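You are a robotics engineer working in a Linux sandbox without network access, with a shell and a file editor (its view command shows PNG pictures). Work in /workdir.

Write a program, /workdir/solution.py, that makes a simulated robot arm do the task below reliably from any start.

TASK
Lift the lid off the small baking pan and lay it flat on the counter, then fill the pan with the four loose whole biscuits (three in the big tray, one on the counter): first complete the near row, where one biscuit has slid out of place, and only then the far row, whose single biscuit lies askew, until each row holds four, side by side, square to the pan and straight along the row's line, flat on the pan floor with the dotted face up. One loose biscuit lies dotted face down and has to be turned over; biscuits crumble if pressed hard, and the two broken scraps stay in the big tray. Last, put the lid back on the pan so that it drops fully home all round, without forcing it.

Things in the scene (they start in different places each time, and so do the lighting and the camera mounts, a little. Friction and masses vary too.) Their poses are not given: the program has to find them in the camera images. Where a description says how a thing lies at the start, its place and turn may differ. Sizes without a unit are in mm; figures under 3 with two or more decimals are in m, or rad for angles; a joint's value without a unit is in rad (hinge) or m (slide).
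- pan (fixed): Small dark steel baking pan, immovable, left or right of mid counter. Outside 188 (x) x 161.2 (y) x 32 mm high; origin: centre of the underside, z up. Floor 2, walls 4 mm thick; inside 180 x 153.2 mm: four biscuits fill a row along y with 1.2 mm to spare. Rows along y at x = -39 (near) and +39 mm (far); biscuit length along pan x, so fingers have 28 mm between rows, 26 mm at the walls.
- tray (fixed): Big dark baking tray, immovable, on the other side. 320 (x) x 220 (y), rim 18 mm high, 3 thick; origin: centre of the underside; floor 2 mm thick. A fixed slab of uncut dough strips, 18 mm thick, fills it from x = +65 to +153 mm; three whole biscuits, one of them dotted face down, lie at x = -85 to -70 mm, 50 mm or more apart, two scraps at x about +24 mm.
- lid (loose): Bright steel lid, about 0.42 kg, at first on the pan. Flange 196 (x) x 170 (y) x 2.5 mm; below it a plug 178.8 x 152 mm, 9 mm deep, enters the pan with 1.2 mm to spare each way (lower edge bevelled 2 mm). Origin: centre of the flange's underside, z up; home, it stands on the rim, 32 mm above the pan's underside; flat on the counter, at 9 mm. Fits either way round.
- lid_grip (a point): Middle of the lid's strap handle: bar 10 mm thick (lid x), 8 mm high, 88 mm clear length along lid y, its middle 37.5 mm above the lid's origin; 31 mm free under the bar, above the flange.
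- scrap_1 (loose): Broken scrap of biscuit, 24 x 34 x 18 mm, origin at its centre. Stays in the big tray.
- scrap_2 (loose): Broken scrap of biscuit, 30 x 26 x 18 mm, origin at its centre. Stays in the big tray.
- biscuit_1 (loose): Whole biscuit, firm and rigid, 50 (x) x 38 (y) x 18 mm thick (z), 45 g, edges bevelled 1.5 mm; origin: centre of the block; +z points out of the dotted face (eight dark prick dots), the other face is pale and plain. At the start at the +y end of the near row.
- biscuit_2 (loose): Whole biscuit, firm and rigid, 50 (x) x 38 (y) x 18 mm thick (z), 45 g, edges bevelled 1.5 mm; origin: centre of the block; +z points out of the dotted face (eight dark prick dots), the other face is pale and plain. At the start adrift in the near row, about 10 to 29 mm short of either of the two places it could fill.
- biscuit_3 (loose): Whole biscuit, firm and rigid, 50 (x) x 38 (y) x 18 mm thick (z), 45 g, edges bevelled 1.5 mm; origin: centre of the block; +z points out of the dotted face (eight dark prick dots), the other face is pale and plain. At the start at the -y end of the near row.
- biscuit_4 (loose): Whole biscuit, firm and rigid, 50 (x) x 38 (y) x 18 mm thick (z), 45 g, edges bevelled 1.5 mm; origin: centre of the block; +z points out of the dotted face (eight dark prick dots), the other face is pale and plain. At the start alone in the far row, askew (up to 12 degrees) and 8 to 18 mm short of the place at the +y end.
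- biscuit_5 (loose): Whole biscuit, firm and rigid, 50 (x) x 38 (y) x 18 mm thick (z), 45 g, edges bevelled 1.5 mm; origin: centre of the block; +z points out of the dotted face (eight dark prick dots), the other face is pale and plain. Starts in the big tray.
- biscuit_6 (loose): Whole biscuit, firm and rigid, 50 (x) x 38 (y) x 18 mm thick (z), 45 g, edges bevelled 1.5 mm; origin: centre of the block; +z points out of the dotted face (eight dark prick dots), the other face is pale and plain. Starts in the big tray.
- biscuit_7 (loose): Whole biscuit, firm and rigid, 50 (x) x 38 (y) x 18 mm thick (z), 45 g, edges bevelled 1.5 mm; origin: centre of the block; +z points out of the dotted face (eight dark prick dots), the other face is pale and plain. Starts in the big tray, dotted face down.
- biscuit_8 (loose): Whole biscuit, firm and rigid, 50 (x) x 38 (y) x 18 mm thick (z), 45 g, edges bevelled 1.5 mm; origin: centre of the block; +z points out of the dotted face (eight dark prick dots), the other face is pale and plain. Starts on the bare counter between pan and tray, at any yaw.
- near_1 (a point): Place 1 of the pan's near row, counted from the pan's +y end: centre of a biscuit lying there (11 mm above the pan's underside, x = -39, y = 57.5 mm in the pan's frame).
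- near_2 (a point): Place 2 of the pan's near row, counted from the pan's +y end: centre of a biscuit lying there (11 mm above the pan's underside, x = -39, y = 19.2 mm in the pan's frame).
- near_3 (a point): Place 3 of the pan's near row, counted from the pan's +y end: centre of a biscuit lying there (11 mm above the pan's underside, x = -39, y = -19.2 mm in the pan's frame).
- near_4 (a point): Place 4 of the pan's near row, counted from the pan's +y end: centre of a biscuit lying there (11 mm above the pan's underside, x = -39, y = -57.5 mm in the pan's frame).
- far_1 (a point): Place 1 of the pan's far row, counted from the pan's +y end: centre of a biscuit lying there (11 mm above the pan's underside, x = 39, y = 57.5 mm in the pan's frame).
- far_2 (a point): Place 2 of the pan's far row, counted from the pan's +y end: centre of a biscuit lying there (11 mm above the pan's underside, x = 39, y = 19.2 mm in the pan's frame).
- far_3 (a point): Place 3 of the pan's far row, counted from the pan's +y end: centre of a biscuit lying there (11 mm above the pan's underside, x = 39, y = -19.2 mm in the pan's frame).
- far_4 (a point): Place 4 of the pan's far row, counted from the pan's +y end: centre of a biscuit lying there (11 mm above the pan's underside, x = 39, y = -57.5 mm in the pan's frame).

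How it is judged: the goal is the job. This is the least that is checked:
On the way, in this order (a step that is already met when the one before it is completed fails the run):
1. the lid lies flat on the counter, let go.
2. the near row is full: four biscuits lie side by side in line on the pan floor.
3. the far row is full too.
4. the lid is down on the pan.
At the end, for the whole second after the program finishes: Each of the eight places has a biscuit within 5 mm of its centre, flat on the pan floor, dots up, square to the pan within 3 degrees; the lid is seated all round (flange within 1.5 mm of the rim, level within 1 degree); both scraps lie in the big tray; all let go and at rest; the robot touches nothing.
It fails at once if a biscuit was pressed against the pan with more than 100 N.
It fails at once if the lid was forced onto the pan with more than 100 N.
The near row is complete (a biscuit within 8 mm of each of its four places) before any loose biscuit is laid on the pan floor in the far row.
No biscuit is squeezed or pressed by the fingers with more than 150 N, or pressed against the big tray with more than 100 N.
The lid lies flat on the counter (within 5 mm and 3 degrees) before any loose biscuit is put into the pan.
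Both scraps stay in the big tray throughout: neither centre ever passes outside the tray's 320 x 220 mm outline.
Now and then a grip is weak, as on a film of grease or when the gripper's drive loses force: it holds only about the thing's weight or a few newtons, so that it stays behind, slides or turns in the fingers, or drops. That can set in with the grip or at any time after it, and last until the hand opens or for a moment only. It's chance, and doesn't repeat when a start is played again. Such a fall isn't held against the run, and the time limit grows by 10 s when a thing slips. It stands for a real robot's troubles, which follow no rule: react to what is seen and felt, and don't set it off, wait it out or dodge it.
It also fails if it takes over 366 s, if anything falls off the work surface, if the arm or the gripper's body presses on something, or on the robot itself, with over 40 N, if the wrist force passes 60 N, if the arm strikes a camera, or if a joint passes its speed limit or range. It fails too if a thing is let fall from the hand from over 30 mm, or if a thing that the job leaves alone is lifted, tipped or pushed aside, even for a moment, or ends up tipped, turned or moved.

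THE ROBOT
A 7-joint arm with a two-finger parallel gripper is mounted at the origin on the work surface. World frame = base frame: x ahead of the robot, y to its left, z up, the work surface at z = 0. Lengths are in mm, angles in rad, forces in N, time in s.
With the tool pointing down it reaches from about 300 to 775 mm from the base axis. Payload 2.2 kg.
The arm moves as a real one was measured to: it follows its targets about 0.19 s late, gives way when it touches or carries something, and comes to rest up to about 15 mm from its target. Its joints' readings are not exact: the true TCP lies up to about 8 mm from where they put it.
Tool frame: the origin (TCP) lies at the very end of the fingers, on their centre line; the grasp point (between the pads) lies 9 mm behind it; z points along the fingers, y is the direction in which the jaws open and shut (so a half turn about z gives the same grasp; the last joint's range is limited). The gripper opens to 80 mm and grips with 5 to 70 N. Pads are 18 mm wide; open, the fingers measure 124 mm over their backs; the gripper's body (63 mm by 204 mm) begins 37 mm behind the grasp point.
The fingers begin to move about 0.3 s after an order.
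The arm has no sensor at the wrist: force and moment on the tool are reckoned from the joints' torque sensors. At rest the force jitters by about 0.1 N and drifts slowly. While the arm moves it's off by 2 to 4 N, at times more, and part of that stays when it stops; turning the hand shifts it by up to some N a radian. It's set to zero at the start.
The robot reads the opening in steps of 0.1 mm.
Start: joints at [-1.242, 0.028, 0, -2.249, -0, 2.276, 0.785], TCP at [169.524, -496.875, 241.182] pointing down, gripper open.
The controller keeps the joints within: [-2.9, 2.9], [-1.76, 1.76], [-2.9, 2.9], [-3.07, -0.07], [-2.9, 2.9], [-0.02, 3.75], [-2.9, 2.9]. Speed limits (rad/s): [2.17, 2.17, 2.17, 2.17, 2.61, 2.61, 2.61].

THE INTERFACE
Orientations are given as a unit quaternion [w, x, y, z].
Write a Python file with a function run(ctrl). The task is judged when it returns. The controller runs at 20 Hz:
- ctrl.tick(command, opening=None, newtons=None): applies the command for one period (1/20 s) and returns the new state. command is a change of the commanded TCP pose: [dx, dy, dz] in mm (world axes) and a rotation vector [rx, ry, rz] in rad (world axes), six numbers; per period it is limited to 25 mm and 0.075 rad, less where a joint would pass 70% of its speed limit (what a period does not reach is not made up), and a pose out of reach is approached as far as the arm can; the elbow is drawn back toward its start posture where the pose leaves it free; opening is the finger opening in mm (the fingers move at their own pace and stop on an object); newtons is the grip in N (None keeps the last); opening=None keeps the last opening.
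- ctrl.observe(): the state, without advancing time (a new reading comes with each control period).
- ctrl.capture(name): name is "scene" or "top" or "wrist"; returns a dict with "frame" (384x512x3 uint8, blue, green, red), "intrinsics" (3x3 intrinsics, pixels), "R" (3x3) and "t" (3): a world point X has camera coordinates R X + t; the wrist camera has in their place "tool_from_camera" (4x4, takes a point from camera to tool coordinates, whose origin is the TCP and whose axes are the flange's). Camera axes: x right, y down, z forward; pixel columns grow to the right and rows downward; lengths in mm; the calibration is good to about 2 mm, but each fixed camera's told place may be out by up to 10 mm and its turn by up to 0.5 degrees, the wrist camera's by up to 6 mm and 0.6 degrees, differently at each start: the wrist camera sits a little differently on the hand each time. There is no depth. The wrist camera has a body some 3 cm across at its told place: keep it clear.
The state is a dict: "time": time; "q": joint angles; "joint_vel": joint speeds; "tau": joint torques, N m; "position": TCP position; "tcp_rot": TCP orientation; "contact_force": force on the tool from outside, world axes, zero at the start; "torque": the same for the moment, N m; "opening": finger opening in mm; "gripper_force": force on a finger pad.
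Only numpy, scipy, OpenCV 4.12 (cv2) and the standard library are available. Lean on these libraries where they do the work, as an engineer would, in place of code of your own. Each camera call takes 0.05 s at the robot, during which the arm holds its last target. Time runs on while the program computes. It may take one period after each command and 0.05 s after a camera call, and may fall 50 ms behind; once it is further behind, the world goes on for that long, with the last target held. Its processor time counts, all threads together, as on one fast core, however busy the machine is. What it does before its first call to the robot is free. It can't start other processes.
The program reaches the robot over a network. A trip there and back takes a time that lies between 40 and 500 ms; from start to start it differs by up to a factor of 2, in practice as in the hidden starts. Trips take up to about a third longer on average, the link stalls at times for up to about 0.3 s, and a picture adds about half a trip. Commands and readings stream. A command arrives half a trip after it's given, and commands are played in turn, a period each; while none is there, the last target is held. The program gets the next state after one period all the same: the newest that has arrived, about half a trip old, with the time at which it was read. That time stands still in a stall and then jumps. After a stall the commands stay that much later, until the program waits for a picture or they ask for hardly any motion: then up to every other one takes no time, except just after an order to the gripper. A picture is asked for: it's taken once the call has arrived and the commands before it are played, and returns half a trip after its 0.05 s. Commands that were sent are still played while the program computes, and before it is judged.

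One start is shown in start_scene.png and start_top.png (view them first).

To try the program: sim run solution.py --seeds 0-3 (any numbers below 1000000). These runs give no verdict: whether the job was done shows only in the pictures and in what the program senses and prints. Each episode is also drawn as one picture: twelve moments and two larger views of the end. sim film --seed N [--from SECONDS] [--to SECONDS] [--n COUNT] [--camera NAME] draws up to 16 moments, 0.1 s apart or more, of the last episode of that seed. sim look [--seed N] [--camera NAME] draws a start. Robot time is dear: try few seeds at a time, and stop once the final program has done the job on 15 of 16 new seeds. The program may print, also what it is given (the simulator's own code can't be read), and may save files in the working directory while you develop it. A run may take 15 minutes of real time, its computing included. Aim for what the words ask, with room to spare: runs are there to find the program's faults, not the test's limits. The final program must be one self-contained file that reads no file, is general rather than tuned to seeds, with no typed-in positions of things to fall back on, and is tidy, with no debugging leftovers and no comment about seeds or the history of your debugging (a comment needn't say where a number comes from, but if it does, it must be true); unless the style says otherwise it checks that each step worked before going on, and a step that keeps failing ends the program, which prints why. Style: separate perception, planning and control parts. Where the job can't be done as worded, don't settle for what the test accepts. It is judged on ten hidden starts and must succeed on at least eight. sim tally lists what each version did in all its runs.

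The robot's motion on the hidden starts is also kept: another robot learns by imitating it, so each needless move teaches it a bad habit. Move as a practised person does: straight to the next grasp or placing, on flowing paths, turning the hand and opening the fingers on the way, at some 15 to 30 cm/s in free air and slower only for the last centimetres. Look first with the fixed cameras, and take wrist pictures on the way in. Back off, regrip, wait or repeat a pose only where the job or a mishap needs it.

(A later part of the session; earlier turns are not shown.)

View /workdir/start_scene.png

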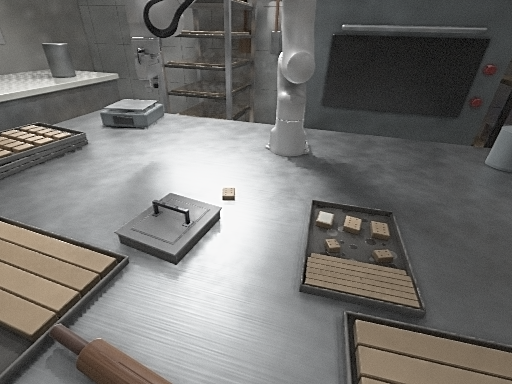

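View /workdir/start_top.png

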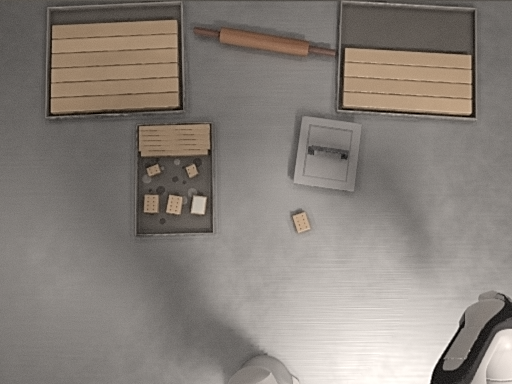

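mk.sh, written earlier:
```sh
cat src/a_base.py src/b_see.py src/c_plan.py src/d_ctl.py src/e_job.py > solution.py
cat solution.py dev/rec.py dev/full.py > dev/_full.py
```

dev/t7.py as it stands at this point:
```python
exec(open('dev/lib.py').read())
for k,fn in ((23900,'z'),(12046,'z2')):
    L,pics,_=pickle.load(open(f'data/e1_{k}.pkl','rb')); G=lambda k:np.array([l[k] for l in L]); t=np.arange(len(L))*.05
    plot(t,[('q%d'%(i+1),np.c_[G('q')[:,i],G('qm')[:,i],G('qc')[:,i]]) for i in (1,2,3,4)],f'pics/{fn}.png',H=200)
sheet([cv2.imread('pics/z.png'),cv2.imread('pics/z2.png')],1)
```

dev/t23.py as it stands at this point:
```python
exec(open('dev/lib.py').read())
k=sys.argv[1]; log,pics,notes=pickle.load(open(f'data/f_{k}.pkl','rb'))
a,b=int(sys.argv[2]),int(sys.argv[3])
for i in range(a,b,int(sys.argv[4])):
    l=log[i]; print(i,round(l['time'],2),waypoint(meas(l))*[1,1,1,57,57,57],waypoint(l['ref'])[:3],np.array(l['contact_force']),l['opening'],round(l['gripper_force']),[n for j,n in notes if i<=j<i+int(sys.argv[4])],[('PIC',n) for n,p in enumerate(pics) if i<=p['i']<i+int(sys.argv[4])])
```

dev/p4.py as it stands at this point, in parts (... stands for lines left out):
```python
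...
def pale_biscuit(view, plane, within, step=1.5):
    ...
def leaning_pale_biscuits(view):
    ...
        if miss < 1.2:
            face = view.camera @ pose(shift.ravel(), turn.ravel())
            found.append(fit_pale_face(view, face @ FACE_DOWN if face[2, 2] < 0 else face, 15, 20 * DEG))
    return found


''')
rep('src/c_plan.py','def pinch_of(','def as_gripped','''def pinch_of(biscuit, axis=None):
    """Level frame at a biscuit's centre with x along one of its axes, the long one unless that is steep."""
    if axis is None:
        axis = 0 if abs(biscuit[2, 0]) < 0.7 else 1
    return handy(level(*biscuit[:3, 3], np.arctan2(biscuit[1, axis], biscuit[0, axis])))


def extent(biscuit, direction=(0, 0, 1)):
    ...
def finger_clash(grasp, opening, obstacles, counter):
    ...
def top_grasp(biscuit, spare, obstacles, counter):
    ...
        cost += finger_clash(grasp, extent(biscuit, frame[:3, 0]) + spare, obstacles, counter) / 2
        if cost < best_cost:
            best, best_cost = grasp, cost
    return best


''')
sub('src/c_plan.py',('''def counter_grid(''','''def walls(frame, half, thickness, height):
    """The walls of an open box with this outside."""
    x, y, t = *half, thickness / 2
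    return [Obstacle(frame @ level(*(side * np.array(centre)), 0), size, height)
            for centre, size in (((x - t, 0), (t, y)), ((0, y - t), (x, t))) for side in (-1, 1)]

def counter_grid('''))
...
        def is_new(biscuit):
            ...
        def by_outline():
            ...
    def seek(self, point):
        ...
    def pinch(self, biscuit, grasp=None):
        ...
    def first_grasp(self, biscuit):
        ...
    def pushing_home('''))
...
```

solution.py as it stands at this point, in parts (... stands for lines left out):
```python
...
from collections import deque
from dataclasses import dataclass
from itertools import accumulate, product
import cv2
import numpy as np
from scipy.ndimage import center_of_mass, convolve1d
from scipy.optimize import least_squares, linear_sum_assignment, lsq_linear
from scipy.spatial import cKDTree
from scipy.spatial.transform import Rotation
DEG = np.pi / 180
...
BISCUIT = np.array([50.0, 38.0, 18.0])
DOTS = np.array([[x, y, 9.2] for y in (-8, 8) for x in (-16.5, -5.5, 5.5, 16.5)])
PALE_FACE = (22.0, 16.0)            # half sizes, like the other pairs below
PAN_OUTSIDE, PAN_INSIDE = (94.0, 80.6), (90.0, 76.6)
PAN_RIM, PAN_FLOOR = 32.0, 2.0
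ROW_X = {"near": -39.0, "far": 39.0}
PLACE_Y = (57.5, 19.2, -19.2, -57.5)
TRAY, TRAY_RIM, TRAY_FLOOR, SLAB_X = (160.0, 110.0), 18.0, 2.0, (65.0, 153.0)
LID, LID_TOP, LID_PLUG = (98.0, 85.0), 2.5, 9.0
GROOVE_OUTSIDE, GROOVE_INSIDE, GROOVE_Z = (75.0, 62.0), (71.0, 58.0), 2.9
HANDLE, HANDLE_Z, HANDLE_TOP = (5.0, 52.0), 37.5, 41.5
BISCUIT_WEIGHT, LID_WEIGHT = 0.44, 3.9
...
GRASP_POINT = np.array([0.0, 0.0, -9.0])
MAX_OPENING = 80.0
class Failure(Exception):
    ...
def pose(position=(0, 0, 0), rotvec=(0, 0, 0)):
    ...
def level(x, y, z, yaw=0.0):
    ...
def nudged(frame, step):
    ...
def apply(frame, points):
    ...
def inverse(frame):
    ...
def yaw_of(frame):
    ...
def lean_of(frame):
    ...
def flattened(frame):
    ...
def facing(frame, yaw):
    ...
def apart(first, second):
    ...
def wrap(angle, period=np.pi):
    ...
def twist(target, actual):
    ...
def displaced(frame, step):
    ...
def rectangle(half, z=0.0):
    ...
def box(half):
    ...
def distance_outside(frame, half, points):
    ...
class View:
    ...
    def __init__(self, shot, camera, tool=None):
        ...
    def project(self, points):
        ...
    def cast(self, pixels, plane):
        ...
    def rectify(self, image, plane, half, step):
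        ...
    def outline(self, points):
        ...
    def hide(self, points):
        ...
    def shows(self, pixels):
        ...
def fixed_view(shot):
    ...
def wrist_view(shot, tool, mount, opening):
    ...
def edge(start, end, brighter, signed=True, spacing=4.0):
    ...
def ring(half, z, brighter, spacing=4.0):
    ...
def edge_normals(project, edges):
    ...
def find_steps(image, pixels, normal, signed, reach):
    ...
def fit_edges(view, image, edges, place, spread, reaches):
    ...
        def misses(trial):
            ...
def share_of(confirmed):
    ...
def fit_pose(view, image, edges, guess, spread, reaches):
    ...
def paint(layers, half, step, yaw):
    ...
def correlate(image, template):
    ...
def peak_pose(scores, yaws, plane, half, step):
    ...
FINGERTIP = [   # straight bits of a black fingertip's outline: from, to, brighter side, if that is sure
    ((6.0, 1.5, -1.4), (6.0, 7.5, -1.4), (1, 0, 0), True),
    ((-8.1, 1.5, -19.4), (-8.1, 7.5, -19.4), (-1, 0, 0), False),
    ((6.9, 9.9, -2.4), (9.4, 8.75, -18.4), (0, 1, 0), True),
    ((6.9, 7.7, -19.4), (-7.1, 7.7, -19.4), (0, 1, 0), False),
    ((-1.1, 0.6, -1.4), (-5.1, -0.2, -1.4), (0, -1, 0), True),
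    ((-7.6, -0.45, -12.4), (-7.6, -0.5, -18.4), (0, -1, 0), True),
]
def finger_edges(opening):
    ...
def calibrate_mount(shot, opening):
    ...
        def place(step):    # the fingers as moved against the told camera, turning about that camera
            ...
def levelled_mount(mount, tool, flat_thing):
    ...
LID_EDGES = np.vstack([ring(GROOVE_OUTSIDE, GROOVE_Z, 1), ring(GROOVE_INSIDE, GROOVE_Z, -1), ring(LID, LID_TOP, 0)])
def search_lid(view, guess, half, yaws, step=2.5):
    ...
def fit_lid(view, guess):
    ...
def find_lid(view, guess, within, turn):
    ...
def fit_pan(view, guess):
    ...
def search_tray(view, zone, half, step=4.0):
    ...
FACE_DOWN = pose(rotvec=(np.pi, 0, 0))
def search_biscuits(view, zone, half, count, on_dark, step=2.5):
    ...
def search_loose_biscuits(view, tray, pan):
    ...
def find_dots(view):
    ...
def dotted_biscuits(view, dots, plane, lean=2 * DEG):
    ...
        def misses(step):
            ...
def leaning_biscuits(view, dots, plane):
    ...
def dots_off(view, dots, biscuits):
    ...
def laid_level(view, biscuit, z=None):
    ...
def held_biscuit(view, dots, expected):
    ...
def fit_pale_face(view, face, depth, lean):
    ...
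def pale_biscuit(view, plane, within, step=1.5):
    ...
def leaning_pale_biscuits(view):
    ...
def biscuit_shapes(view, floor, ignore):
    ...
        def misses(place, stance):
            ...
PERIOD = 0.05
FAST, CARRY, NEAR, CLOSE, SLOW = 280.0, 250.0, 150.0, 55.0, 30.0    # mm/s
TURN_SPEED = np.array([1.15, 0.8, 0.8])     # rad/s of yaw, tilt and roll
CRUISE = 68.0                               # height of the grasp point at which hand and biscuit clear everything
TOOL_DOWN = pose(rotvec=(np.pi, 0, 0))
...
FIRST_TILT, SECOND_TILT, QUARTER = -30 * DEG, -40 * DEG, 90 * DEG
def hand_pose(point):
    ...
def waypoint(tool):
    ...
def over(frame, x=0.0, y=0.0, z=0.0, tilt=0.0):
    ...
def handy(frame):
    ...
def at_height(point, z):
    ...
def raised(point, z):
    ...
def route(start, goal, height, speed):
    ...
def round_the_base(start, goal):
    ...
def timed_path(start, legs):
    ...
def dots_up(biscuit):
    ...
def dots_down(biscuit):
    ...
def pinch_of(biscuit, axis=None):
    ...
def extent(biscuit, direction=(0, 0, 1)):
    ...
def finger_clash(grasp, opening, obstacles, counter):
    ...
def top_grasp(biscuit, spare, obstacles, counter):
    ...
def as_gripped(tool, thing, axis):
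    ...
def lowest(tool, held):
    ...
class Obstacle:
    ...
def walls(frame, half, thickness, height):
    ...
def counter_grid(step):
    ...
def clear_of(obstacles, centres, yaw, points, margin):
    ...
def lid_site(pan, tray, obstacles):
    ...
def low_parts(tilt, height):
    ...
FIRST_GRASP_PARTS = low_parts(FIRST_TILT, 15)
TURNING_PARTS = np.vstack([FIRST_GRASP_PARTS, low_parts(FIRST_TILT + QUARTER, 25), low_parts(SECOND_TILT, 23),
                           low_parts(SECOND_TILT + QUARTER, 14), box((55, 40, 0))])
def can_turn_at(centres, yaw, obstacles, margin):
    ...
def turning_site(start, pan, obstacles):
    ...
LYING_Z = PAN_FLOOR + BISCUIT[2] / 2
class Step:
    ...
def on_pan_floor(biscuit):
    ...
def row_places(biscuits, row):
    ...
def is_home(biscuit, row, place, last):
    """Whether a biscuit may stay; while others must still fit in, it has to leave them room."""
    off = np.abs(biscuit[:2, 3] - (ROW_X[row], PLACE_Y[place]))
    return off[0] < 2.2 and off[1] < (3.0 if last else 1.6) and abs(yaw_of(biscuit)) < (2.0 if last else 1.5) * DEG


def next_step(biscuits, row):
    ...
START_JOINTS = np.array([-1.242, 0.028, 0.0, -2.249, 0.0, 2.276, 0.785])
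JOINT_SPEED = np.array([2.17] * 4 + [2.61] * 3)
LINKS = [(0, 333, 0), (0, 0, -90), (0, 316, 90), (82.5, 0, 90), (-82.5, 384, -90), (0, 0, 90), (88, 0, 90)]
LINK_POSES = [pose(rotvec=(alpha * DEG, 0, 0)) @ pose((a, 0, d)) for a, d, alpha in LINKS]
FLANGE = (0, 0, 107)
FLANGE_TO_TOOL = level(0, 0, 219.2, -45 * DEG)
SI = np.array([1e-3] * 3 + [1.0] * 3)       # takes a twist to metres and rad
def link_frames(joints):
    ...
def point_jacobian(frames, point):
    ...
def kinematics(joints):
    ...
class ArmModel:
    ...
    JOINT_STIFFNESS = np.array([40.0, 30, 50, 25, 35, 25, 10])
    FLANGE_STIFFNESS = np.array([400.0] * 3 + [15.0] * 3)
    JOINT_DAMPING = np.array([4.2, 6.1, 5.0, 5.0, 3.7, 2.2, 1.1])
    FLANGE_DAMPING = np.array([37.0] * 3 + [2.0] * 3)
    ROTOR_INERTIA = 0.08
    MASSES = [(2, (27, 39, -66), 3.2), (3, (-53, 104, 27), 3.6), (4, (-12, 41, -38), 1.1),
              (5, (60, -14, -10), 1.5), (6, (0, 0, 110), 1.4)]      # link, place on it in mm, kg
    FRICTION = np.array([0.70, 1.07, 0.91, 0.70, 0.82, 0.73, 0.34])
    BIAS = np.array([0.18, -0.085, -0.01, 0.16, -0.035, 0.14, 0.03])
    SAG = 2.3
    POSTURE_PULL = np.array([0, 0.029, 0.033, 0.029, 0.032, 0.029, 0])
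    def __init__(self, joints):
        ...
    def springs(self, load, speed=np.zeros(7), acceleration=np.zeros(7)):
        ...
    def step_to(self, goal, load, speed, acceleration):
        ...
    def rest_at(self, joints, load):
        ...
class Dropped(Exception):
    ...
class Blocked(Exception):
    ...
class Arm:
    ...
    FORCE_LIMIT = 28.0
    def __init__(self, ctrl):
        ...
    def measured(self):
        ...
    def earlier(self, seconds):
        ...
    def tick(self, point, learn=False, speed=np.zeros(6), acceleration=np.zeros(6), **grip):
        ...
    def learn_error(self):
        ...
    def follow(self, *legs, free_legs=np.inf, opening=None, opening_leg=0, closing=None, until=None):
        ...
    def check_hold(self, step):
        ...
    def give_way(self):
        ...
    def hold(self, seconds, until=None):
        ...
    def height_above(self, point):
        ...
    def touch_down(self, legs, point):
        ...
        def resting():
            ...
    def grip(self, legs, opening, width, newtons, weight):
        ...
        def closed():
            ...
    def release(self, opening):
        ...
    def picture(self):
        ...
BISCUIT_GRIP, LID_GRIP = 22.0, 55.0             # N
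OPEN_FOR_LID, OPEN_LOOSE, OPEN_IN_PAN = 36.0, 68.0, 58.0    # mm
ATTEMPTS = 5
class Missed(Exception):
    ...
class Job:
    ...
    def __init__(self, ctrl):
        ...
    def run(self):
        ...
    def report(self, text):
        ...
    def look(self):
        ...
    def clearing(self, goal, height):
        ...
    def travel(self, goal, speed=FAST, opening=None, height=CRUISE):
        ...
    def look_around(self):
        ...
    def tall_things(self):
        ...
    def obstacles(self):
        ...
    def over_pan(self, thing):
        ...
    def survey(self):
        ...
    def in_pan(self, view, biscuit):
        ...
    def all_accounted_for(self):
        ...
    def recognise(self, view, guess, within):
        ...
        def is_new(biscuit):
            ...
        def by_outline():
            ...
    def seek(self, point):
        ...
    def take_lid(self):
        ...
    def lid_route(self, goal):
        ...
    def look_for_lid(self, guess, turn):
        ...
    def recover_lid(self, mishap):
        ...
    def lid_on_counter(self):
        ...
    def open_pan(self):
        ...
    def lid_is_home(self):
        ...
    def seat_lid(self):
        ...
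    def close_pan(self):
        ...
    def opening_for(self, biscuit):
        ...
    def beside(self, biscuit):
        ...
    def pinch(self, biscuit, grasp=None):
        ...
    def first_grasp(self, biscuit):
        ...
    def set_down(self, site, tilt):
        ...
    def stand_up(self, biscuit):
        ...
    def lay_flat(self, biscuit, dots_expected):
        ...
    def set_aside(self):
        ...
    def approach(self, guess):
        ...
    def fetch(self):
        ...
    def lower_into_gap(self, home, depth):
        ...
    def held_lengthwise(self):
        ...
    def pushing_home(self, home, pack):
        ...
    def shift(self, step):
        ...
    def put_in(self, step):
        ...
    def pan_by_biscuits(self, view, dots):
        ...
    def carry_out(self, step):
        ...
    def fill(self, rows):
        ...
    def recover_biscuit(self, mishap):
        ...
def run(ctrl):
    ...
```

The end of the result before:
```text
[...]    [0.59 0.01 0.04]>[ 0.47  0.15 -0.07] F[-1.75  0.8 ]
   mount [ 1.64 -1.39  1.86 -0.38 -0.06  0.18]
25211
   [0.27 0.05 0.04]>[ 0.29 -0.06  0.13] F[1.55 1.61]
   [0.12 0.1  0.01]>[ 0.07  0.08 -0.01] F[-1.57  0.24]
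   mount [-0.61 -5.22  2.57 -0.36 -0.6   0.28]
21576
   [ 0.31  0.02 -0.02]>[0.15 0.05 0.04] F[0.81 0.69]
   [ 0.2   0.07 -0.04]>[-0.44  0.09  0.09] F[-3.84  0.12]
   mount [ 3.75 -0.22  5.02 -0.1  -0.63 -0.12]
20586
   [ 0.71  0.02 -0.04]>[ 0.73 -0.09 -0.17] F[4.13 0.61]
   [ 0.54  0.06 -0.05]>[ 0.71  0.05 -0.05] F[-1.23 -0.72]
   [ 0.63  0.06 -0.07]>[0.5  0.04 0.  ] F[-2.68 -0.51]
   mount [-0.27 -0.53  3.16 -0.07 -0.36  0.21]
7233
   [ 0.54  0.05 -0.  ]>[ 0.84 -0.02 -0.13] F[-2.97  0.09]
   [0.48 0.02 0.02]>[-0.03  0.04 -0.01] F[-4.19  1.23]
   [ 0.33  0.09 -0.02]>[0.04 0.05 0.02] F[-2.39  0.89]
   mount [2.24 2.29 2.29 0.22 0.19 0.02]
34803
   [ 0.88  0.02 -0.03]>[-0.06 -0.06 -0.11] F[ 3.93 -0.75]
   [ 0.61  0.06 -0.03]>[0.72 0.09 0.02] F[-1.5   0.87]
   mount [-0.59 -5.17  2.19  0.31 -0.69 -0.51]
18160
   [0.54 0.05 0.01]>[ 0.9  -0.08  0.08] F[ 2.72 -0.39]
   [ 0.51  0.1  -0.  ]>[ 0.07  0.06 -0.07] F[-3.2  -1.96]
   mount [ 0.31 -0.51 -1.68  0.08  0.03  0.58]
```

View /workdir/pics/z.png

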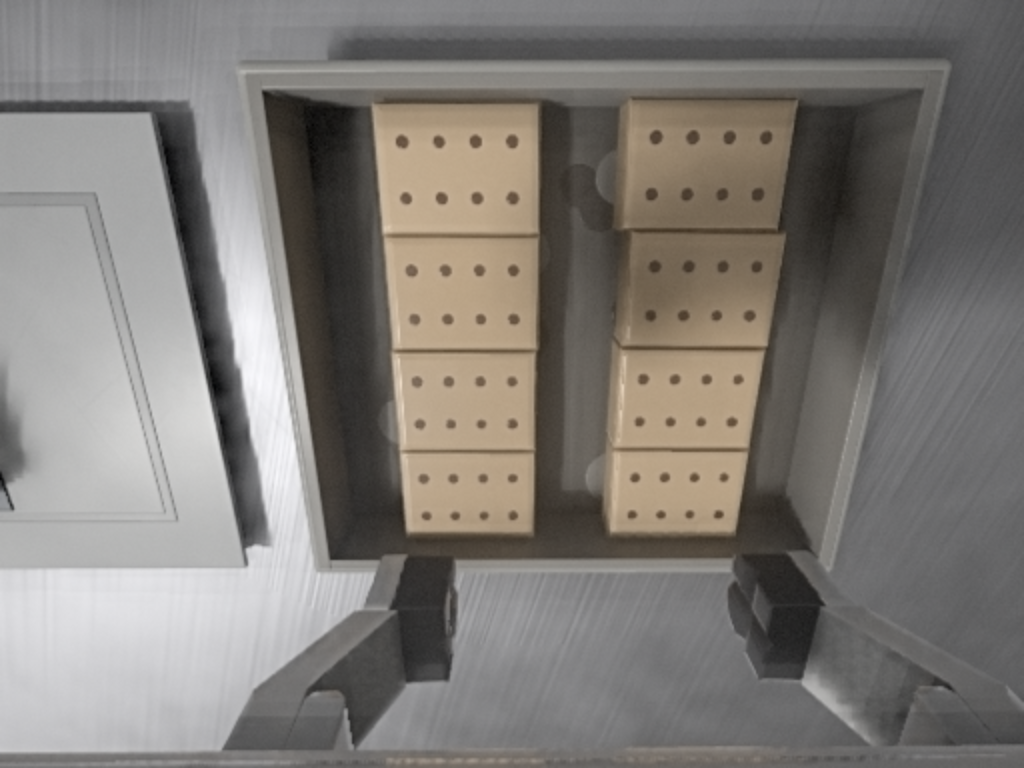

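```bash
cd /workdir && cat > dev/t32.py <<'E'
exec(open('dev/lib.py').read())
for k in (2614,25211,21576,20586,7233,34803,18160):
    log,pics,notes=pickle.load(open(f'data/f_{k}.pkl','rb'))
    mount,_=calibrate_mount(pics[1],80.0)
    sp=lambda p:np.linalg.norm(kinematics(p['after']['q'])[1][:3]@p['after']['joint_vel'])*1e3
    pics=pics[:2]+[p for p in pics[2:] if sp(p)<6]
    def V(p,m): return wrist_view(p,meas(p['after']),m,p['after']['opening'])
    top=fixed_view(pics[0]); rough,_=search_lid(top, level(530,0,PAN_RIM), (180, 440), np.arange(-30, 30.1, 4) * DEG)
    v=V(pics[2],mount); lid=find_lid(v,rough,40,6*DEG); m=levelled_mount(mount,v.tool,lid)
    j=Job.__new__(Job); j.pan=flattened(fit_lid(V(pics[2],m),flattened(lid))[0])@level(0,0,-32); print(k,show(j.pan))
    for p in pics[3:]:
        v=V(p,m); w=waypoint(v.tool); l=apply(inverse(j.pan),w[:3])
        if np.linalg.norm(l-(-5,-28,110))<6:
            j.pan=fit_pan(v,j.pan); j.packed=[j.in_pan(v,b) for b in dotted_biscuits(v,find_dots(v),j.pan@level(0,0,20.2))]
        elif j.over_pan(v.tool) and l[2]<60 and p['after']['opening']>45:
            B=[j.in_pan(v,b) for b in dotted_biscuits(v,find_dots(v),j.pan@level(0,0,20.2))]
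            q=fit_pan(v,j.pan)
            print('   at',l[:2].round(),[f"{o[:2,3].round()}:{(b-o)[:2,3].round(1)}" for b in B for o in j.packed if np.linalg.norm((b-o)[:3,3])<4],q is not None and show(inverse(j.pan)@q)[:4])
E
python3 dev/t32.py
```

```text
2614 [ 450.19 -315.14    2.94   16.05    0.      0.  ]
   at [-38.  19.] ['[-39.  56.]:[ 0.5 -0.2]', '[37. 48.]:[ 0.5 -0.1]'] [ 0.45 -0.19 -0.    0.03]
   at [ 40. -53.] ['[-39. -58.]:[-0.1 -0.8]', '[-38.  18.]:[-0.1 -0.5]'] [ 0.23 -0.69  0.47 -0.01]
   at [40. 15.] ['[38. 58.]:[1.7 0.5]', '[ 39. -58.]:[2.  0.8]', '[-38.  18.]:[2.  0.7]', '[-39. -20.]:[2.1 0.7]', '[-39.  57.]:[1.9 0.6]'] [ 2.16  0.5  -0.09  0.08]
   at [ 40. -18.] ['[-39.  56.]:[ 0.1 -0.7]', '[37. 58.]:[ 0.2 -0.8]', '[40. 19.]:[ 0.2 -0.9]', '[-39. -58.]:[ 0.2 -0.8]', '[-39. -20.]:[ 0.1 -0.8]'] [ 0.35 -0.74  0.21 -0.  ]
25211 [ 545.65 -270.21    3.12    1.19    0.      0.  ]
   at [-39.  19.] ['[-39.  57.]:[0.8 0.7]', '[39. 47.]:[0.8 0.9]'] [ 0.91  0.75 -0.    0.1 ]
   at [ 40. -53.] ['[-39.  18.]:[ 0.  -0.3]', '[-39. -58.]:[-0.1 -0.4]', '[-39. -20.]:[-0.  -0.3]'] False
   at [39. 15.] ['[-39.  57.]:[0.8 0.3]', '[37. 57.]:[1.2 0.4]', '[-39.  18.]:[0.8 0.1]', '[-39. -20.]:[ 0.9 -0.1]'] [1.14 0.38 0.44 0.02]
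   at [ 40. -18.] ['[-39. -20.]:[ 0.2 -0.8]', '[-39.  18.]:[ 0.3 -0.6]', '[37. 57.]:[ 0.6 -0.5]', '[-39.  57.]:[ 0.3 -0.5]', '[39. 19.]:[ 0.6 -0.7]', '[-39. -58.]:[ 0.2 -0.9]'] [ 0.52 -0.53  0.5  -0.01]
21576 [635.93 150.84   2.97   6.64   0.     0.  ]
   at [-39. -21.] ['[-39.  20.]:[-0.9 -0.7]', '[-39.  58.]:[-1.1 -1.3]', '[38. 47.]:[-2.5 -0.8]'] [-0.08 -1.57 -0.    0.17]
   at [-39. -18.] ['[-39.  58.]:[0.3 0.9]', '[-39.  20.]:[0.3 0.9]'] [0.41 0.98 0.13 0.06]
   at [ 39. -52.] ['[-39. -19.]:[0.3 0. ]', '[-39.  20.]:[0.4 0.1]', '[-39. -57.]:[ 0.3 -0.1]'] False
   at [39. 16.] ['[38. 58.]:[ 0.8 -0.6]', '[-39.  58.]:[ 0.7 -0.5]', '[-39.  20.]:[ 0.6 -0.7]', '[ 39. -58.]:[ 0.8 -1.3]', '[-39. -19.]:[ 0.6 -0.8]'] [ 0.78 -0.44  0.21 -0.03]
   at [ 39. -18.] ['[38. 58.]:[0.7 0.3]', '[39. 19.]:[0.6 0.2]', '[-39. -19.]:[0.4 0.1]', '[-39.  20.]:[0.5 0.1]', '[-39.  58.]:[0.6 0.2]', '[-39. -57.]:[ 0.3 -0.1]'] [0.59 0.27 0.39 0.02]
20586 [554.16 244.06   2.91 -11.38   0.     0.  ]
   at [-38.  19.] ['[-39.  57.]:[ 0.1 -0.1]', '[39. 40.]:[ 0.2 -0.2]'] [-0.03 -0.24  0.   -0.  ]
   at [ 39. -52.] ['[-38.  18.]:[0.3 0. ]', '[-38. -20.]:[ 0.3 -0. ]', '[-39. -58.]:[ 0.3 -0. ]'] False
   at [40. 15.] ['[40. 57.]:[-0.3  0.6]', '[-39.  57.]:[-0.5  0.6]', '[-38.  18.]:[-0.4  0.4]', '[-38. -20.]:[-0.3  0.4]'] [-0.06  0.6   0.3   0.05]
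   at [ 39. -18.] ['[40. 57.]:[0.  0.4]', '[40. 19.]:[0.1 0.4]', '[-38.  18.]:[-0.1  0.3]', '[-39.  57.]:[-0.2  0.4]', '[-38. -20.]:[-0.1  0.2]', '[-39. -58.]:[0.  0.2]'] [ 0.07  0.42  0.21 -0.01]
7233 [ 525.08 -159.4     2.79   -3.25    0.      0.  ]
   at [-39. -20.] ['[-39.  58.]:[0.5 0.7]', '[-40.  20.]:[0.6 0.7]'] [ 0.41  0.8  -0.23  0.06]
   at [ 39. -55.] ['[-39. -57.]:[ 0.1 -0.5]', '[-40.  20.]:[-0.  -0.2]', '[-39. -19.]:[ 0.  -0.4]'] [ 0.52 -0.96  0.28 -0.28]
   at [39. 15.] ['[38. 58.]:[0.8 1. ]', '[-39.  58.]:[0.6 0.9]', '[-40.  19.]:[0.7 1. ]', '[ 39. -58.]:[1.  1.2]', '[-39. -19.]:[0.9 1.1]'] [1.07 1.01 0.16 0.08]
   at [ 40. -18.] ['[-39.  58.]:[ 0.4 -0.2]', '[38. 58.]:[ 0.3 -0.2]', '[39. 19.]:[ 0.3 -0.2]', '[-40.  20.]:[ 0.5 -0.2]', '[-39. -19.]:[ 0.5 -0.1]', '[-39. -57.]:[0.6 0.2]'] [ 0.51 -0.21 -0.25  0.01]
34803 [455.85 253.25   2.71  -0.03   0.     0.  ]
   at [-38.  18.] ['[-38.  57.]:[-0.   1.3]', '[39. 45.]:[0.2 1.4]'] [-0.16  1.35 -0.    0.09]
   at [ 39. -52.] ['[-39.  19.]:[ 0.  -0.1]', '[-39. -19.]:[-0. -0.]', '[-39. -58.]:[0.2 0.1]'] False
   at [40. 15.] ['[39. 58.]:[ 0.4 -0.1]', '[-38.  58.]:[0.4 0. ]', '[-39.  19.]:[0.4 0. ]', '[-38. -20.]:[ 0.4 -0. ]'] [ 0.58 -0.05  0.09  0.06]
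   at [ 39. -18.] ['[40. 58.]:[ 0.4 -0. ]', '[-38.  57.]:[ 0.3 -0.1]', '[40. 19.]:[ 0.3 -0.2]', '[-39.  19.]:[ 0.3 -0.1]', '[-38. -58.]:[ 0.3 -0.1]'] [ 0.47 -0.05  0.19  0.06]
18160 [ 477.29 -165.27    3.21   16.32    0.      0.  ]
   at [-39.  18.] ['[-39.  57.]:[0.6 0.7]', '[40. 42.]:[0.8 0.7]'] [ 0.61  0.66 -0.    0.02]
   at [ 39. -53.] ['[-39. -58.]:[ 0.2 -0.1]', '[-39. -20.]:[ 0.1 -0. ]', '[-38.  18.]:[0.1 0.1]'] False
   at [40. 15.] ['[39. 57.]:[0.6 0.7]', '[-39.  57.]:[0.6 0.7]', '[-38.  18.]:[0.8 0.7]', '[-39. -20.]:[0.9 0.9]'] [ 0.89  0.73 -0.14  0.  ]
   at [ 40. -19.] ['[-39.  57.]:[-0.1 -0.4]', '[38. 57.]:[-0.1 -0.5]', '[-38. -20.]:[-0.1 -0.4]', '[-38.  18.]:[-0.1 -0.4]', '[40. 19.]:[-0.1 -0.5]', '[-39. -58.]:[-0.1 -0.4]'] [ 0.01 -0.34 -0.02 -0.13]
```

```bash
cd /workdir && python3 - <<'E'
exec(open('dev/ed.py').read())
sub('src/c_plan.py',("off[0] < 2.2","off[0] < 2.6"))
E
rm dev/inject.json; sh dev/mk.sh; awk 'length>120{print FILENAME": "FNR": "length": "$0}' solution.py; python3 -m pyflakes solution.py 2>&1 | head; python3 - <<'E'
import re,ast
s=open('/workdir/solution.py').read(); t=ast.parse(s)
names={n.name for n in ast.walk(t) if isinstance(n,(ast.FunctionDef,ast.ClassDef))}|set(re.findall(r'\b[A-Z][A-Z_]{2,}\b',s))|{a.name for n in ast.walk(t) if isinstance(n,ast.ImportFrom) for a in n.names}
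print([n for n in names if len(re.findall(r'\b'+n+r'\b',s))<2], len(s.splitlines()))
E
sed -n '/^# =* the job/,$p' solution.py
```

```text
solution.py: 467: 122:     depth = 1 - smooth / cv2.morphologyEx(smooth, cv2.MORPH_CLOSE, cv2.getStructuringElement(cv2.MORPH_ELLIPSE, (13, 13)))
solution.py: 515: 121:     planes += [plane @ pose((0, 0, 6), 25 * DEG * np.array([np.cos(k), np.sin(k), 0])) for k in np.arange(8) * np.pi / 4]
solution.py: 1416: 124:         cramped = distance_outside(self.pan, PAN_OUTSIDE, centre) < 62 or 0 < distance_outside(self.tray, TRAY, centre) < 58
solution.py: 1585: 121:         seen = [laid_level(view, b, z) for b in dotted_biscuits(view, dots, self.pan @ level(0, 0, LYING_Z + DOTS[0, 2]))
solution.py: 1587: 122:         shifts = [b[:3, 3] - (self.pan @ old)[:3, 3] for b in seen for old in self.packed if apart(b, self.pan @ old) < 3]
['RETR_EXTERNAL', 'BORDER_CONSTANT', 'CHAIN_APPROX_NONE', 'MORPH_CLOSE', 'BORDER_REPLICATE', 'RETR_CCOMP', 'TM_CCOEFF_NORMED', 'MORPH_BLACKHAT', 'MORPH_ELLIPSE', 'CHAIN_APPROX_SIMPLE', 'SOLVEPNP_IPPE', 'ZYX', 'WARP_INVERSE_MAP'] 1644
# ======================================================================== the job

BISCUIT_GRIP, LID_GRIP = 22.0, 55.0             # N
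OPEN_FOR_LID, OPEN_LOOSE, OPEN_IN_PAN = 36.0, 68.0, 58.0    # mm
ATTEMPTS = 5


class Missed(Exception):
    """A grasp or a look did not find what it was after."""


class Job:
    """Runs the steps and keeps what is known of the scene, in the frame of the arm's own readings."""

    def __init__(self, ctrl):
        self.ctrl, self.arm = ctrl, Arm(ctrl)
        self.mount = self.lid = self.pan = self.tray = self.lid_place = None
        self.loose = []         # biscuits still to be put in, the next one first
        self.packed = []        # biscuits in the pan, in its frame
        self.held = None        # what the fingers hold, in the tool frame

    def run(self):
        self.look_around()
        self.open_pan()
        self.survey()
        self.fill(["near"])
        self.fill(["near", "far"])
        self.close_pan()

    def report(self, text):
        print(f"{self.arm.state['time']:6.1f} s  {text}")

    # ------------------------------------------------------------ looking

    def look(self):
        shot, tool = self.arm.picture()
        return wrist_view(shot, tool, self.mount, self.arm.state["opening"])

    def clearing(self, goal, height):
        """The z for this height above the counter, or more if the way to the goal passes the lid's handle."""
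        way = np.linspace(self.arm.point[:2], goal[:2], 20)
        past_handle = distance_outside(self.lid, HANDLE, way).min() < 80
        return self.pan[2, 3] + (max(height, CRUISE + 24) if past_handle else height)

    def travel(self, goal, speed=FAST, opening=None, height=CRUISE):
        legs = route(self.arm.point, goal, self.clearing(goal, height), speed)
        self.arm.follow(*legs, opening=opening, opening_leg=1)

    def look_around(self):
        """Find everything roughly from above, then the lid exactly on the way to it."""
        top = fixed_view(self.ctrl.capture("top"))
        self.mount, share = calibrate_mount(self.ctrl.capture("wrist"), self.arm.state["opening"])
        if share < 0.3:
            raise Failure("the wrist camera does not see the fingertips")
        zone = level(530, 0, 0)     # the middle of what the arm reaches
        rough, score = search_lid(top, zone @ level(0, 0, PAN_RIM), (180, 440), np.arange(-30, 30.1, 4) * DEG)
        tray = search_tray(top, zone, (160, 440))
        if score < 0.6 or tray is None:
            raise Failure("the top camera does not show both the lid and the tray")
        loose = search_loose_biscuits(top, tray, rough)
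        if len(loose) < 4:
            raise Failure(f"the top camera shows only {len(loose)} loose biscuits")

        self.arm.follow(*round_the_base(self.arm.point, over(rough, y=-10, z=115)), opening=OPEN_FOR_LID)
        view = self.look()
        lid = find_lid(view, rough, 40, 6 * DEG)
        if lid is None:
            raise Failure("the wrist camera does not find the lid")
        mount, self.mount = self.mount, levelled_mount(self.mount, view.tool, lid)
        self.lid = flattened(view.tool @ self.mount @ inverse(view.tool @ mount) @ lid)
        self.pan = self.lid @ level(0, 0, -PAN_RIM)
        to_arm = pose(self.lid[:3, 3] - rough[:3, 3])
        self.tray = to_arm @ tray
        self.loose = [to_arm @ b for b in sorted(loose, key=lambda b: (dots_down(b), apart(b, rough)))]
        self.lid_place = lid_site(self.pan, self.tray, self.obstacles())

    def tall_things(self):
        """The pan and the lid's handle."""
        return [Obstacle(self.pan, (97, 84), PAN_RIM), Obstacle(self.lid, (12, 58), LID_PLUG + HANDLE_TOP)]

    def obstacles(self):
        biscuits = [Obstacle(flattened(biscuit), (34, 34), 38) for biscuit in self.loose
                    if distance_outside(self.tray, TRAY, biscuit[:2, 3]) > 0]
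        return self.tall_things() + biscuits + [Obstacle(self.tray, (166, 116), 20), Obstacle(self.lid, LID, 12)]

    def over_pan(self, thing):
        return distance_outside(self.pan, PAN_OUTSIDE, thing[:2, 3]) == 0

    def survey(self):
        """Look into the pan from above and note its pose and its biscuits."""
        self.travel(over(self.pan, -5, -28, 110), opening=OPEN_IN_PAN, height=58)
        view = self.look()
        pan = fit_pan(view, self.pan)
        if pan is not None:
            self.pan = pan
        dots, plane = find_dots(view), self.pan @ level(0, 0, LYING_Z + DOTS[0, 2])
        seen = dotted_biscuits(view, dots, plane)
        rest = dots_off(view, dots, seen)
        rest = rest[distance_outside(np.eye(4), PAN_OUTSIDE, view.cast(rest, plane)) < 15]
        if len(rest) >= 6:
            seen += leaning_biscuits(view, rest, plane)
        found = [self.in_pan(view, biscuit) for biscuit in seen if self.over_pan(biscuit)]
        covered = [old for old in self.packed if on_pan_floor(old)
                   and all(np.linalg.norm(old[:3, 3] - new[:3, 3]) > 16 for new in found)]
        self.packed = found + covered

    def in_pan(self, view, biscuit):
        """A seen biscuit's pose in the pan's frame; the floor's height sharpens it if it lies there."""
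        if on_pan_floor(inverse(self.pan) @ biscuit):
            biscuit = laid_level(view, biscuit, self.pan[2, 3] + LYING_Z)
        return facing(inverse(self.pan) @ biscuit, 0)

    def all_accounted_for(self):
        return len(self.packed) + len(self.loose) >= len(ROW_X) * len(PLACE_Y)

    def recognise(self, view, guess, within):
        """The biscuit nearest a guess that is not one of the known ones, whichever way up; None if there is none."""
        plane = level(*guess[:2, 3], self.pan[2, 3] + BISCUIT[2])
        packed = [self.pan @ b for b in self.packed]
        dots = dots_off(view, find_dots(view), packed)
        flat = dotted_biscuits(view, dots, plane)

        def is_new(biscuit):
            offsets = [(biscuit - other)[:3, 3] * (1, 1, 2) for other in packed + self.loose]
            on_slab = distance_outside(self.tray @ level(110, 0, 0), (50, TRAY[1]), biscuit[:2, 3]) == 0
            return (apart(biscuit, guess) < within and 0 < biscuit[2, 3] - self.pan[2, 3] < 50 and not on_slab
                    and all(np.linalg.norm(offset) > 22 for offset in offsets))

        def by_outline():
            ignore = view.outline(apply(self.tray, box((85, 115, 20)) + (80, 0, 0)))
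            for other in packed + self.loose:
                ignore |= view.outline(apply(other, box(BISCUIT / 2 + 3)))
            return biscuit_shapes(view, self.pan[2, 3], ignore)

        for finder in (lambda: flat, lambda: [pale_biscuit(view, plane, min(within, 90))],
                       lambda: leaning_pale_biscuits(view),
                       lambda: leaning_biscuits(view, dots_off(view, dots, flat), plane), by_outline):
            found = [biscuit for biscuit in finder() if biscuit is not None and is_new(biscuit)]
            if found:
                return min(found, key=lambda biscuit: apart(biscuit, guess))
        return None

    def seek(self, point):
        """Find a biscuit that was lost about here, or else on the way from the tray, and note where it is."""
        tray = apply(self.tray, (-75, 0, 0))
        looks = [(point, -10, 125), (point, 50, 230), ((tray + self.pan[:3, 3]) / 2, 50, 230), (tray, 50, 230)]
        for centre, y, height in looks:
            guess = level(*centre[:2], self.pan[2, 3], yaw_of(self.pan))
            self.travel(over(guess, y=y, z=height), opening=MAX_OPENING)
            view = self.look()
            biscuit = self.recognise(view, guess, 1.2 * height)
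            if biscuit is None:
                continue
            if self.over_pan(biscuit):
                self.packed.append(self.in_pan(view, biscuit))
            else:
                self.loose.insert(0, biscuit)
            return
        raise Failure("a biscuit was lost and cannot be found")

    # ------------------------------------------------------------ the lid

    def take_lid(self):
        self.lid = handy(self.lid)
        grasp = over(self.lid, z=HANDLE_Z - 1)
        legs = [(raised(grasp, 20), NEAR), (grasp, CLOSE)]
        if not self.arm.grip(legs, OPEN_FOR_LID, 2 * HANDLE[0], LID_GRIP, LID_WEIGHT):
            raise Missed
        self.held = as_gripped(self.arm.measured(), self.lid, 0)

    def lid_route(self, goal):
        """Legs that lift the lid straight out and carry it level, well above the rim, to above the goal."""
        height = self.pan[2, 3] + PAN_RIM + LID_PLUG + HANDLE_Z + 18
        start = self.arm.point
        return [(raised(start, 10), CLOSE), (np.r_[start[:2], max(height, start[2] + 20), start[3], 0, 0], NEAR),
                (at_height(goal, height), CARRY)]

    def look_for_lid(self, guess, turn):
        """Go above where the lid should be and note where it is."""
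        for height in (115, 190, 115, 150):
            guess = handy(flattened(guess))
            self.travel(over(guess, y=-10, z=height), opening=OPEN_FOR_LID, height=100)
            view = self.look()
            lid = find_lid(view, guess, 45, turn)
            if lid is not None:
                self.lid = lid
                return
            guess, _ = search_lid(view, guess, (130, 130), np.arange(-44, 44.1, 4) * DEG)
            turn = 15 * DEG
        raise Failure("the lid cannot be found")

    def recover_lid(self, mishap):
        """Let go, if need be, and find the lid again after a mishap."""
        self.report(f"lid: {type(mishap).__name__.lower()}, looking for it again")
        point = mishap.args[0] if mishap.args else self.arm.point
        self.arm.release(OPEN_FOR_LID)
        guess = level(*point[:2], self.pan[2, 3], point[3] - np.pi / 2)
        self.look_for_lid(guess @ level(0, 0, PAN_RIM if self.over_pan(guess) else LID_PLUG), 15 * DEG)

    def lid_on_counter(self):
        outline = apply(self.lid, ring(LID, 0, 0, 15)[:, :3])
        return (lean_of(self.lid) < 1.8 * DEG and abs(self.lid[2, 3] - self.pan[2, 3] - LID_PLUG) < 6
                and distance_outside(self.pan, PAN_OUTSIDE, outline).min() > 12)

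    def open_pan(self):
        for _ in range(ATTEMPTS):
            try:
                self.take_lid()
                down = over(self.lid_place, z=LID_PLUG + HANDLE_Z - 1)
                self.arm.touch_down(self.lid_route(down), down)
                self.lid = flattened(self.arm.measured() @ self.held)
                self.arm.release(OPEN_FOR_LID)
                if not self.lid_on_counter():
                    raise Missed
            except (Dropped, Blocked, Missed) as mishap:
                self.recover_lid(mishap)
            if self.lid_on_counter():
                self.report("the lid lies on the counter")
                return
        raise Failure("the lid could not be laid on the counter")

    def lid_is_home(self):
        seat = facing(inverse(self.pan) @ self.lid, 0)
        return np.abs(seat[:3, 3] - (0, 0, PAN_RIM)).max() < 2.2 and lean_of(seat) < 0.8 * DEG

    def seat_lid(self):
        """Carry the lid over the pan and lower it in, aiming by how it hangs in the fingers."""
        seat = self.pan @ level(0, 0, PAN_RIM)
        hover = raised(waypoint(facing(seat, yaw_of(self.lid)) @ inverse(self.held)), LID_PLUG + 11)
        legs = self.lid_route(hover)
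        for nudge in ((0, 0), (1.5, 1.5), (-1.5, -1.5), (1.5, -1.5), (-1.5, 1.5)):
            self.arm.follow(*legs, (hover, CLOSE), free_legs=0)
            view = self.look()
            lid = find_lid(view, view.tool @ self.held, 20, 0)
            if lid is None:
                raise Missed
            self.held = inverse(view.tool) @ lid
            home = waypoint(facing(seat, yaw_of(lid)) @ level(*nudge, 0) @ inverse(self.held))
            if self.lower_into_gap(home, LID_PLUG):
                self.arm.release(OPEN_FOR_LID)
                return
            self.report("the lid caught on the rim")
            legs, hover = [], raised(home, LID_PLUG + 11)
        raise Missed

    def close_pan(self):
        self.look_for_lid(self.lid, 3 * DEG)
        for _ in range(ATTEMPTS):
            try:
                self.take_lid()
                self.seat_lid()
                self.arm.follow((raised(self.arm.point, 55), NEAR))
                lid = find_lid(self.look(), self.pan @ level(0, 0, PAN_RIM), 10, 0)
                if lid is None:
                    raise Missed
                self.lid = lid
            except (Dropped, Blocked, Missed) as mishap:
                self.recover_lid(mishap)
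            if self.lid_is_home():
                self.report("the lid is home")
                return
        raise Failure("the lid could not be seated")

    # ------------------------------------------------------------ biscuits outside the pan

    def opening_for(self, biscuit):
        """The fingers open less in the pan and close beside the walls of pan and tray."""
        centre = biscuit[:2, 3]
        cramped = distance_outside(self.pan, PAN_OUTSIDE, centre) < 62 or 0 < distance_outside(self.tray, TRAY, centre) < 58
        return OPEN_IN_PAN if cramped else OPEN_LOOSE

    def beside(self, biscuit):
        """What the fingers could strike when they take this biscuit."""
        things = walls(self.pan, PAN_OUTSIDE, 4, PAN_RIM) + self.tall_things()[1:]
        things += [Obstacle(flattened(self.pan @ b), BISCUIT / 2, b[2, 3] + extent(b) / 2) for b in self.packed]
        if distance_outside(self.tray, np.subtract(TRAY, (50, 12)), biscuit[:2, 3]) > 0:
            things += walls(self.tray, TRAY, 3, TRAY_RIM)
        return things

    def pinch(self, biscuit, grasp=None):
        """Bring the open fingers down to a grasp, by default the best from above, and close them on the biscuit."""
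        spare = self.opening_for(biscuit) - BISCUIT[0]
        if grasp is None:
            grasp = top_grasp(biscuit, spare, self.beside(biscuit), self.pan[2, 3])
        jaws = hand_pose(grasp)[:3, 1]
        axis = np.argmax(np.abs(jaws @ biscuit[:3, :2]))
        legs = [(raised(grasp, np.clip(self.arm.point[2] - grasp[2], 0, 26)), NEAR), (grasp, CLOSE)]
        if abs(grasp[3] - self.arm.point[3]) > 30 * DEG:
            legs.insert(0, (raised(grasp, 50), NEAR))
        opening = min(extent(biscuit, jaws) + spare, MAX_OPENING)
        if not self.arm.grip(legs, opening, BISCUIT[axis], BISCUIT_GRIP, BISCUIT_WEIGHT):
            raise Missed
        self.held = as_gripped(self.arm.measured(), biscuit, axis)
        self.held[1, 3] = 0

    def first_grasp(self, biscuit):
        """The tilted grasp with which a biscuit lying dots down is turned over; None if there is no room for it."""
        frame = pinch_of(biscuit)
        grasp = over(frame, y=7, z=6, tilt=FIRST_TILT)
        room = clear_of(self.tall_things(), frame[None, :2, 3], yaw_of(frame), FIRST_GRASP_PARTS, 8)[0]
        clash = finger_clash(grasp, self.opening_for(biscuit), self.beside(biscuit), self.pan[2, 3])
        return grasp if biscuit[2, 2] < -0.98 and room and clash == 0 else None

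    def set_down(self, site, tilt):
        """Put the held biscuit on the counter with the hand at this tilt; returns its pose there."""
        down = over(site, tilt=tilt)
        down = raised(down, site[2, 3] - lowest(hand_pose(down), self.held))
        near = np.linalg.norm(down[:2] - self.arm.point[:2]) < 25
        height = max(down[2], self.arm.point[2]) + 10 if near else self.clearing(down, CRUISE + 8)
        legs = [(at_height(self.arm.point, height), CLOSE if near else NEAR), (at_height(down, height), CARRY)]
        self.arm.touch_down(legs, down)
        biscuit = self.arm.measured() @ self.held
        self.arm.release(OPEN_LOOSE)
        return biscuit

    def stand_up(self, biscuit):
        """First quarter turn: from dots down to standing on a long edge at a free place."""
        site = turning_site(biscuit, self.pan, self.obstacles())
        self.pinch(biscuit, self.first_grasp(biscuit))
        return self.set_down(site, FIRST_TILT + QUARTER)

    def lay_flat(self, biscuit, dots_expected):
        """Second quarter turn: swing the open hand over the standing biscuit and lay it down."""
        frame, height = pinch_of(biscuit), extent(biscuit)
        swung = at_height(over(frame, y=6, tilt=SECOND_TILT), self.pan[2, 3] + height - 8)
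        self.arm.follow((swung, NEAR), opening=OPEN_LOOSE)
        view = self.look()
        upright = frame @ pose((0, DOTS[0, 2], 0), (-np.pi / 2, 0, 0))
        seen = [b for b in dotted_biscuits(view, find_dots(view), upright) if apart(b, biscuit) < 20]
        if seen:
            biscuit = seen[0]
            frame, height = pinch_of(biscuit), extent(biscuit)
        elif dots_expected:
            raise Missed
        self.pinch(biscuit, over(frame, y=6, z=height / 2 - 14, tilt=SECOND_TILT))
        return self.set_down(frame @ level(0, 0, -height / 2), SECOND_TILT + QUARTER)

    def set_aside(self):
        """Put the held biscuit down squarely at a free place; returns its pose there."""
        site = turning_site(self.arm.measured(), self.pan, self.obstacles())
        tilt = wrap(np.arctan2(self.held[0, 2], -self.held[2, 2]), QUARTER)
        return self.set_down(site, np.clip(tilt, SECOND_TILT, 45 * DEG))

    def approach(self, guess):
        """Go towards a loose biscuit and take a picture on the way in; returns the biscuit as seen."""
        frame = pinch_of(guess)
        off = np.abs(self.arm.point - over(frame))
        if off[:3].max() < 15 and off[3] < 20 * DEG:
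            self.arm.follow((raised(self.arm.point, 3), CLOSE), (over(frame, z=20), CLOSE))
        else:
            tilt = 0.0 if self.first_grasp(guess) is None else FIRST_TILT
            self.travel(over(frame, z=55, tilt=tilt), opening=self.opening_for(guess))
        biscuit = self.recognise(self.look(), guess, 28)
        if biscuit is None:
            raise Missed
        return biscuit

    def fetch(self):
        """Take a loose biscuit, dots up, turning it over first if need be."""
        if not self.loose:
            raise Failure("no loose biscuit is left for the row")
        biscuit = self.loose.pop(0)
        for _ in range(ATTEMPTS):
            biscuit = self.approach(biscuit)
            frame = pinch_of(biscuit)
            if dots_up(biscuit):
                self.pinch(biscuit)
                return
            if self.first_grasp(biscuit) is not None:
                biscuit = self.lay_flat(self.stand_up(biscuit), dots_expected=True)
            elif not dots_down(biscuit) and can_turn_at(frame[None, :2, 3], yaw_of(frame), self.obstacles(), 5)[0]:
                biscuit = self.lay_flat(biscuit, dots_expected=False)
            else:
                self.pinch(biscuit)
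                biscuit = self.set_aside()
        raise Failure("a biscuit could not be turned dots up")

    # ------------------------------------------------------------ biscuits in the pan

    def lower_into_gap(self, home, depth):
        """Lower what is held into a close fit of this depth; False if it catches on the way."""
        mouth = raised(home, depth)
        lined_up = at_height(home, max(self.arm.point[2] - 3, mouth[2] + 4))
        self.arm.follow((lined_up, 20.0), (raised(mouth, 1), 14.0), (raised(home, -1.5), SLOW), free_legs=2)
        return self.arm.hold(1.0, until=lambda: self.arm.height_above(home) < 1.3)

    def held_lengthwise(self):
        """Whether the biscuit is held as it has to be for a row: by its ends, dots up."""
        return abs(self.held[1, 0]) > 0.9 and self.held[2, 2] < -0.6

    def pushing_home(self, home, pack):
        """Legs that end a move just short of a place and push the biscuit snug along the row."""
        along = np.r_[pack * self.pan[:3, 1], 0, 0, 0]
        return [(raised(home, 1.5) - 3 * along, CLOSE), (raised(home, 0.3) + 2 * along, 16.0)]

    def shift(self, step):
        """Slide the held biscuit, which lies in its row, to its place."""
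        home = waypoint(facing(self.pan @ step.place, yaw_of(self.pan @ step.shift)) @ inverse(self.held))
        self.arm.follow((raised(self.arm.point, 1.5), SLOW), *self.pushing_home(home, step.pack), free_legs=0)
        self.arm.release(OPEN_IN_PAN)

    def put_in(self, step):
        """Carry the held biscuit to its place, aiming by a picture from just above it."""
        along = np.r_[step.pack * self.pan[:3, 1], 0, 0, 0]
        self.held = inverse(hand_pose(self.arm.point)) @ facing(hand_pose(self.arm.point) @ self.held,
                                                                self.arm.point[3] - np.pi / 2)
        home = waypoint(self.pan @ step.place @ inverse(self.held))
        self.travel(raised(home, PAN_RIM + 2) - 4 * along, CARRY)
        for nudge in (0, 0, 0.9, -0.9):
            view = self.look()
            dots = find_dots(view)
            biscuit = held_biscuit(view, dots, view.tool @ self.held)
            if biscuit is not None:
                biscuit = laid_level(view, biscuit) if lean_of(biscuit) < 3 * DEG else biscuit
                self.held = inverse(view.tool) @ biscuit
            home = waypoint(self.pan_by_biscuits(view, dots) @ step.place @ level(0, nudge, 0) @ inverse(self.held))
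            if biscuit is None or abs(home[4]) > 15 * DEG or abs(home[5]) > 4 * DEG or abs(self.held[0, 3]) > 12:
                self.report("the biscuit has turned in the fingers, setting it down")
                self.loose.insert(0, self.set_aside())
                return False
            home = raised(home, self.pan[2, 3] + PAN_FLOOR - lowest(hand_pose(home), self.held))
            if step.pack:
                lined_up = at_height(home, self.arm.point[2] - 4) - 4 * along
                self.arm.follow((lined_up, CLOSE), *self.pushing_home(home, step.pack), free_legs=1)
                break
            if self.lower_into_gap(home, BISCUIT[2]):
                break
            self.report("the biscuit caught on its neighbours")
            self.arm.follow((raised(home, PAN_RIM), CLOSE), free_legs=0)
        else:
            raise Failure("a biscuit does not go into the gap in its row")
        self.arm.release(OPEN_IN_PAN)
        return True

    def pan_by_biscuits(self, view, dots):
        """The pan's pose in a close picture, by the biscuits known to lie in it."""
        z = self.pan[2, 3] + LYING_Z
        seen = [laid_level(view, b, z) for b in dotted_biscuits(view, dots, self.pan @ level(0, 0, LYING_Z + DOTS[0, 2]))
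                if abs(b[2, 3] - z) < 2.5]
        shifts = [b[:3, 3] - (self.pan @ old)[:3, 3] for b in seen for old in self.packed if apart(b, self.pan @ old) < 3]
        return pose(np.median(shifts, axis=0)) @ self.pan if shifts else self.pan

    def carry_out(self, step):
        """Do one step for a row and look at what came of it."""
        in_pan = step.shift if step.shift is not None else step.stray
        if in_pan is None:
            self.fetch()
        else:
            self.packed = [b for b in self.packed if b is not in_pan]
            self.pinch(self.pan @ in_pan)
        if not self.held_lengthwise():
            self.loose.insert(0, self.set_aside())
        elif step.shift is not None:
            self.shift(step)
            self.survey()
        elif self.put_in(step):
            self.survey()

    def fill(self, rows):
        """Complete the last of these rows, and keep the ones before it in order."""
        row, last_at = rows[-1], self.pan[:3, 3]
        for _ in range(4 + 3 * ATTEMPTS):
            try:
                if not self.all_accounted_for():
                    self.seek(last_at)
                step = next(filter(None, (next_step(self.packed, each) for each in rows)), None)
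                if step is None:
                    off = max(np.hypot(b[0, 3] - ROW_X[row], b[1, 3] - PLACE_Y[k])
                              for k, b in row_places(self.packed, row).items())
                    self.report(f"the {row} row is full, each biscuit within {off:.1f} mm of its place")
                    return
                self.carry_out(step)
                last_at = (self.pan @ step.place)[:3, 3]
            except (Dropped, Blocked, Missed) as mishap:
                last_at = self.recover_biscuit(mishap)
        raise Failure(f"the {row} row could not be completed")

    def recover_biscuit(self, mishap):
        """Let go after a mishap and look into the pan if it happened there; returns where that was."""
        self.report(f"biscuit: {type(mishap).__name__.lower()}, looking for it again")
        point = mishap.args[0] if mishap.args else self.arm.point
        near_pan = distance_outside(self.pan, PAN_OUTSIDE, point[:2]) < 15
        self.arm.release(OPEN_IN_PAN if near_pan else OPEN_LOOSE)
        if near_pan:
            self.survey()
        return point


def run(ctrl):
    job = Job(ctrl)
    try:
        job.run()
    except Failure as failure:
        job.report(f"stopped: {failure}")
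    except Blocked:
        job.report("stopped: the hand ran into something")
    job.arm.hold(0.3)
```

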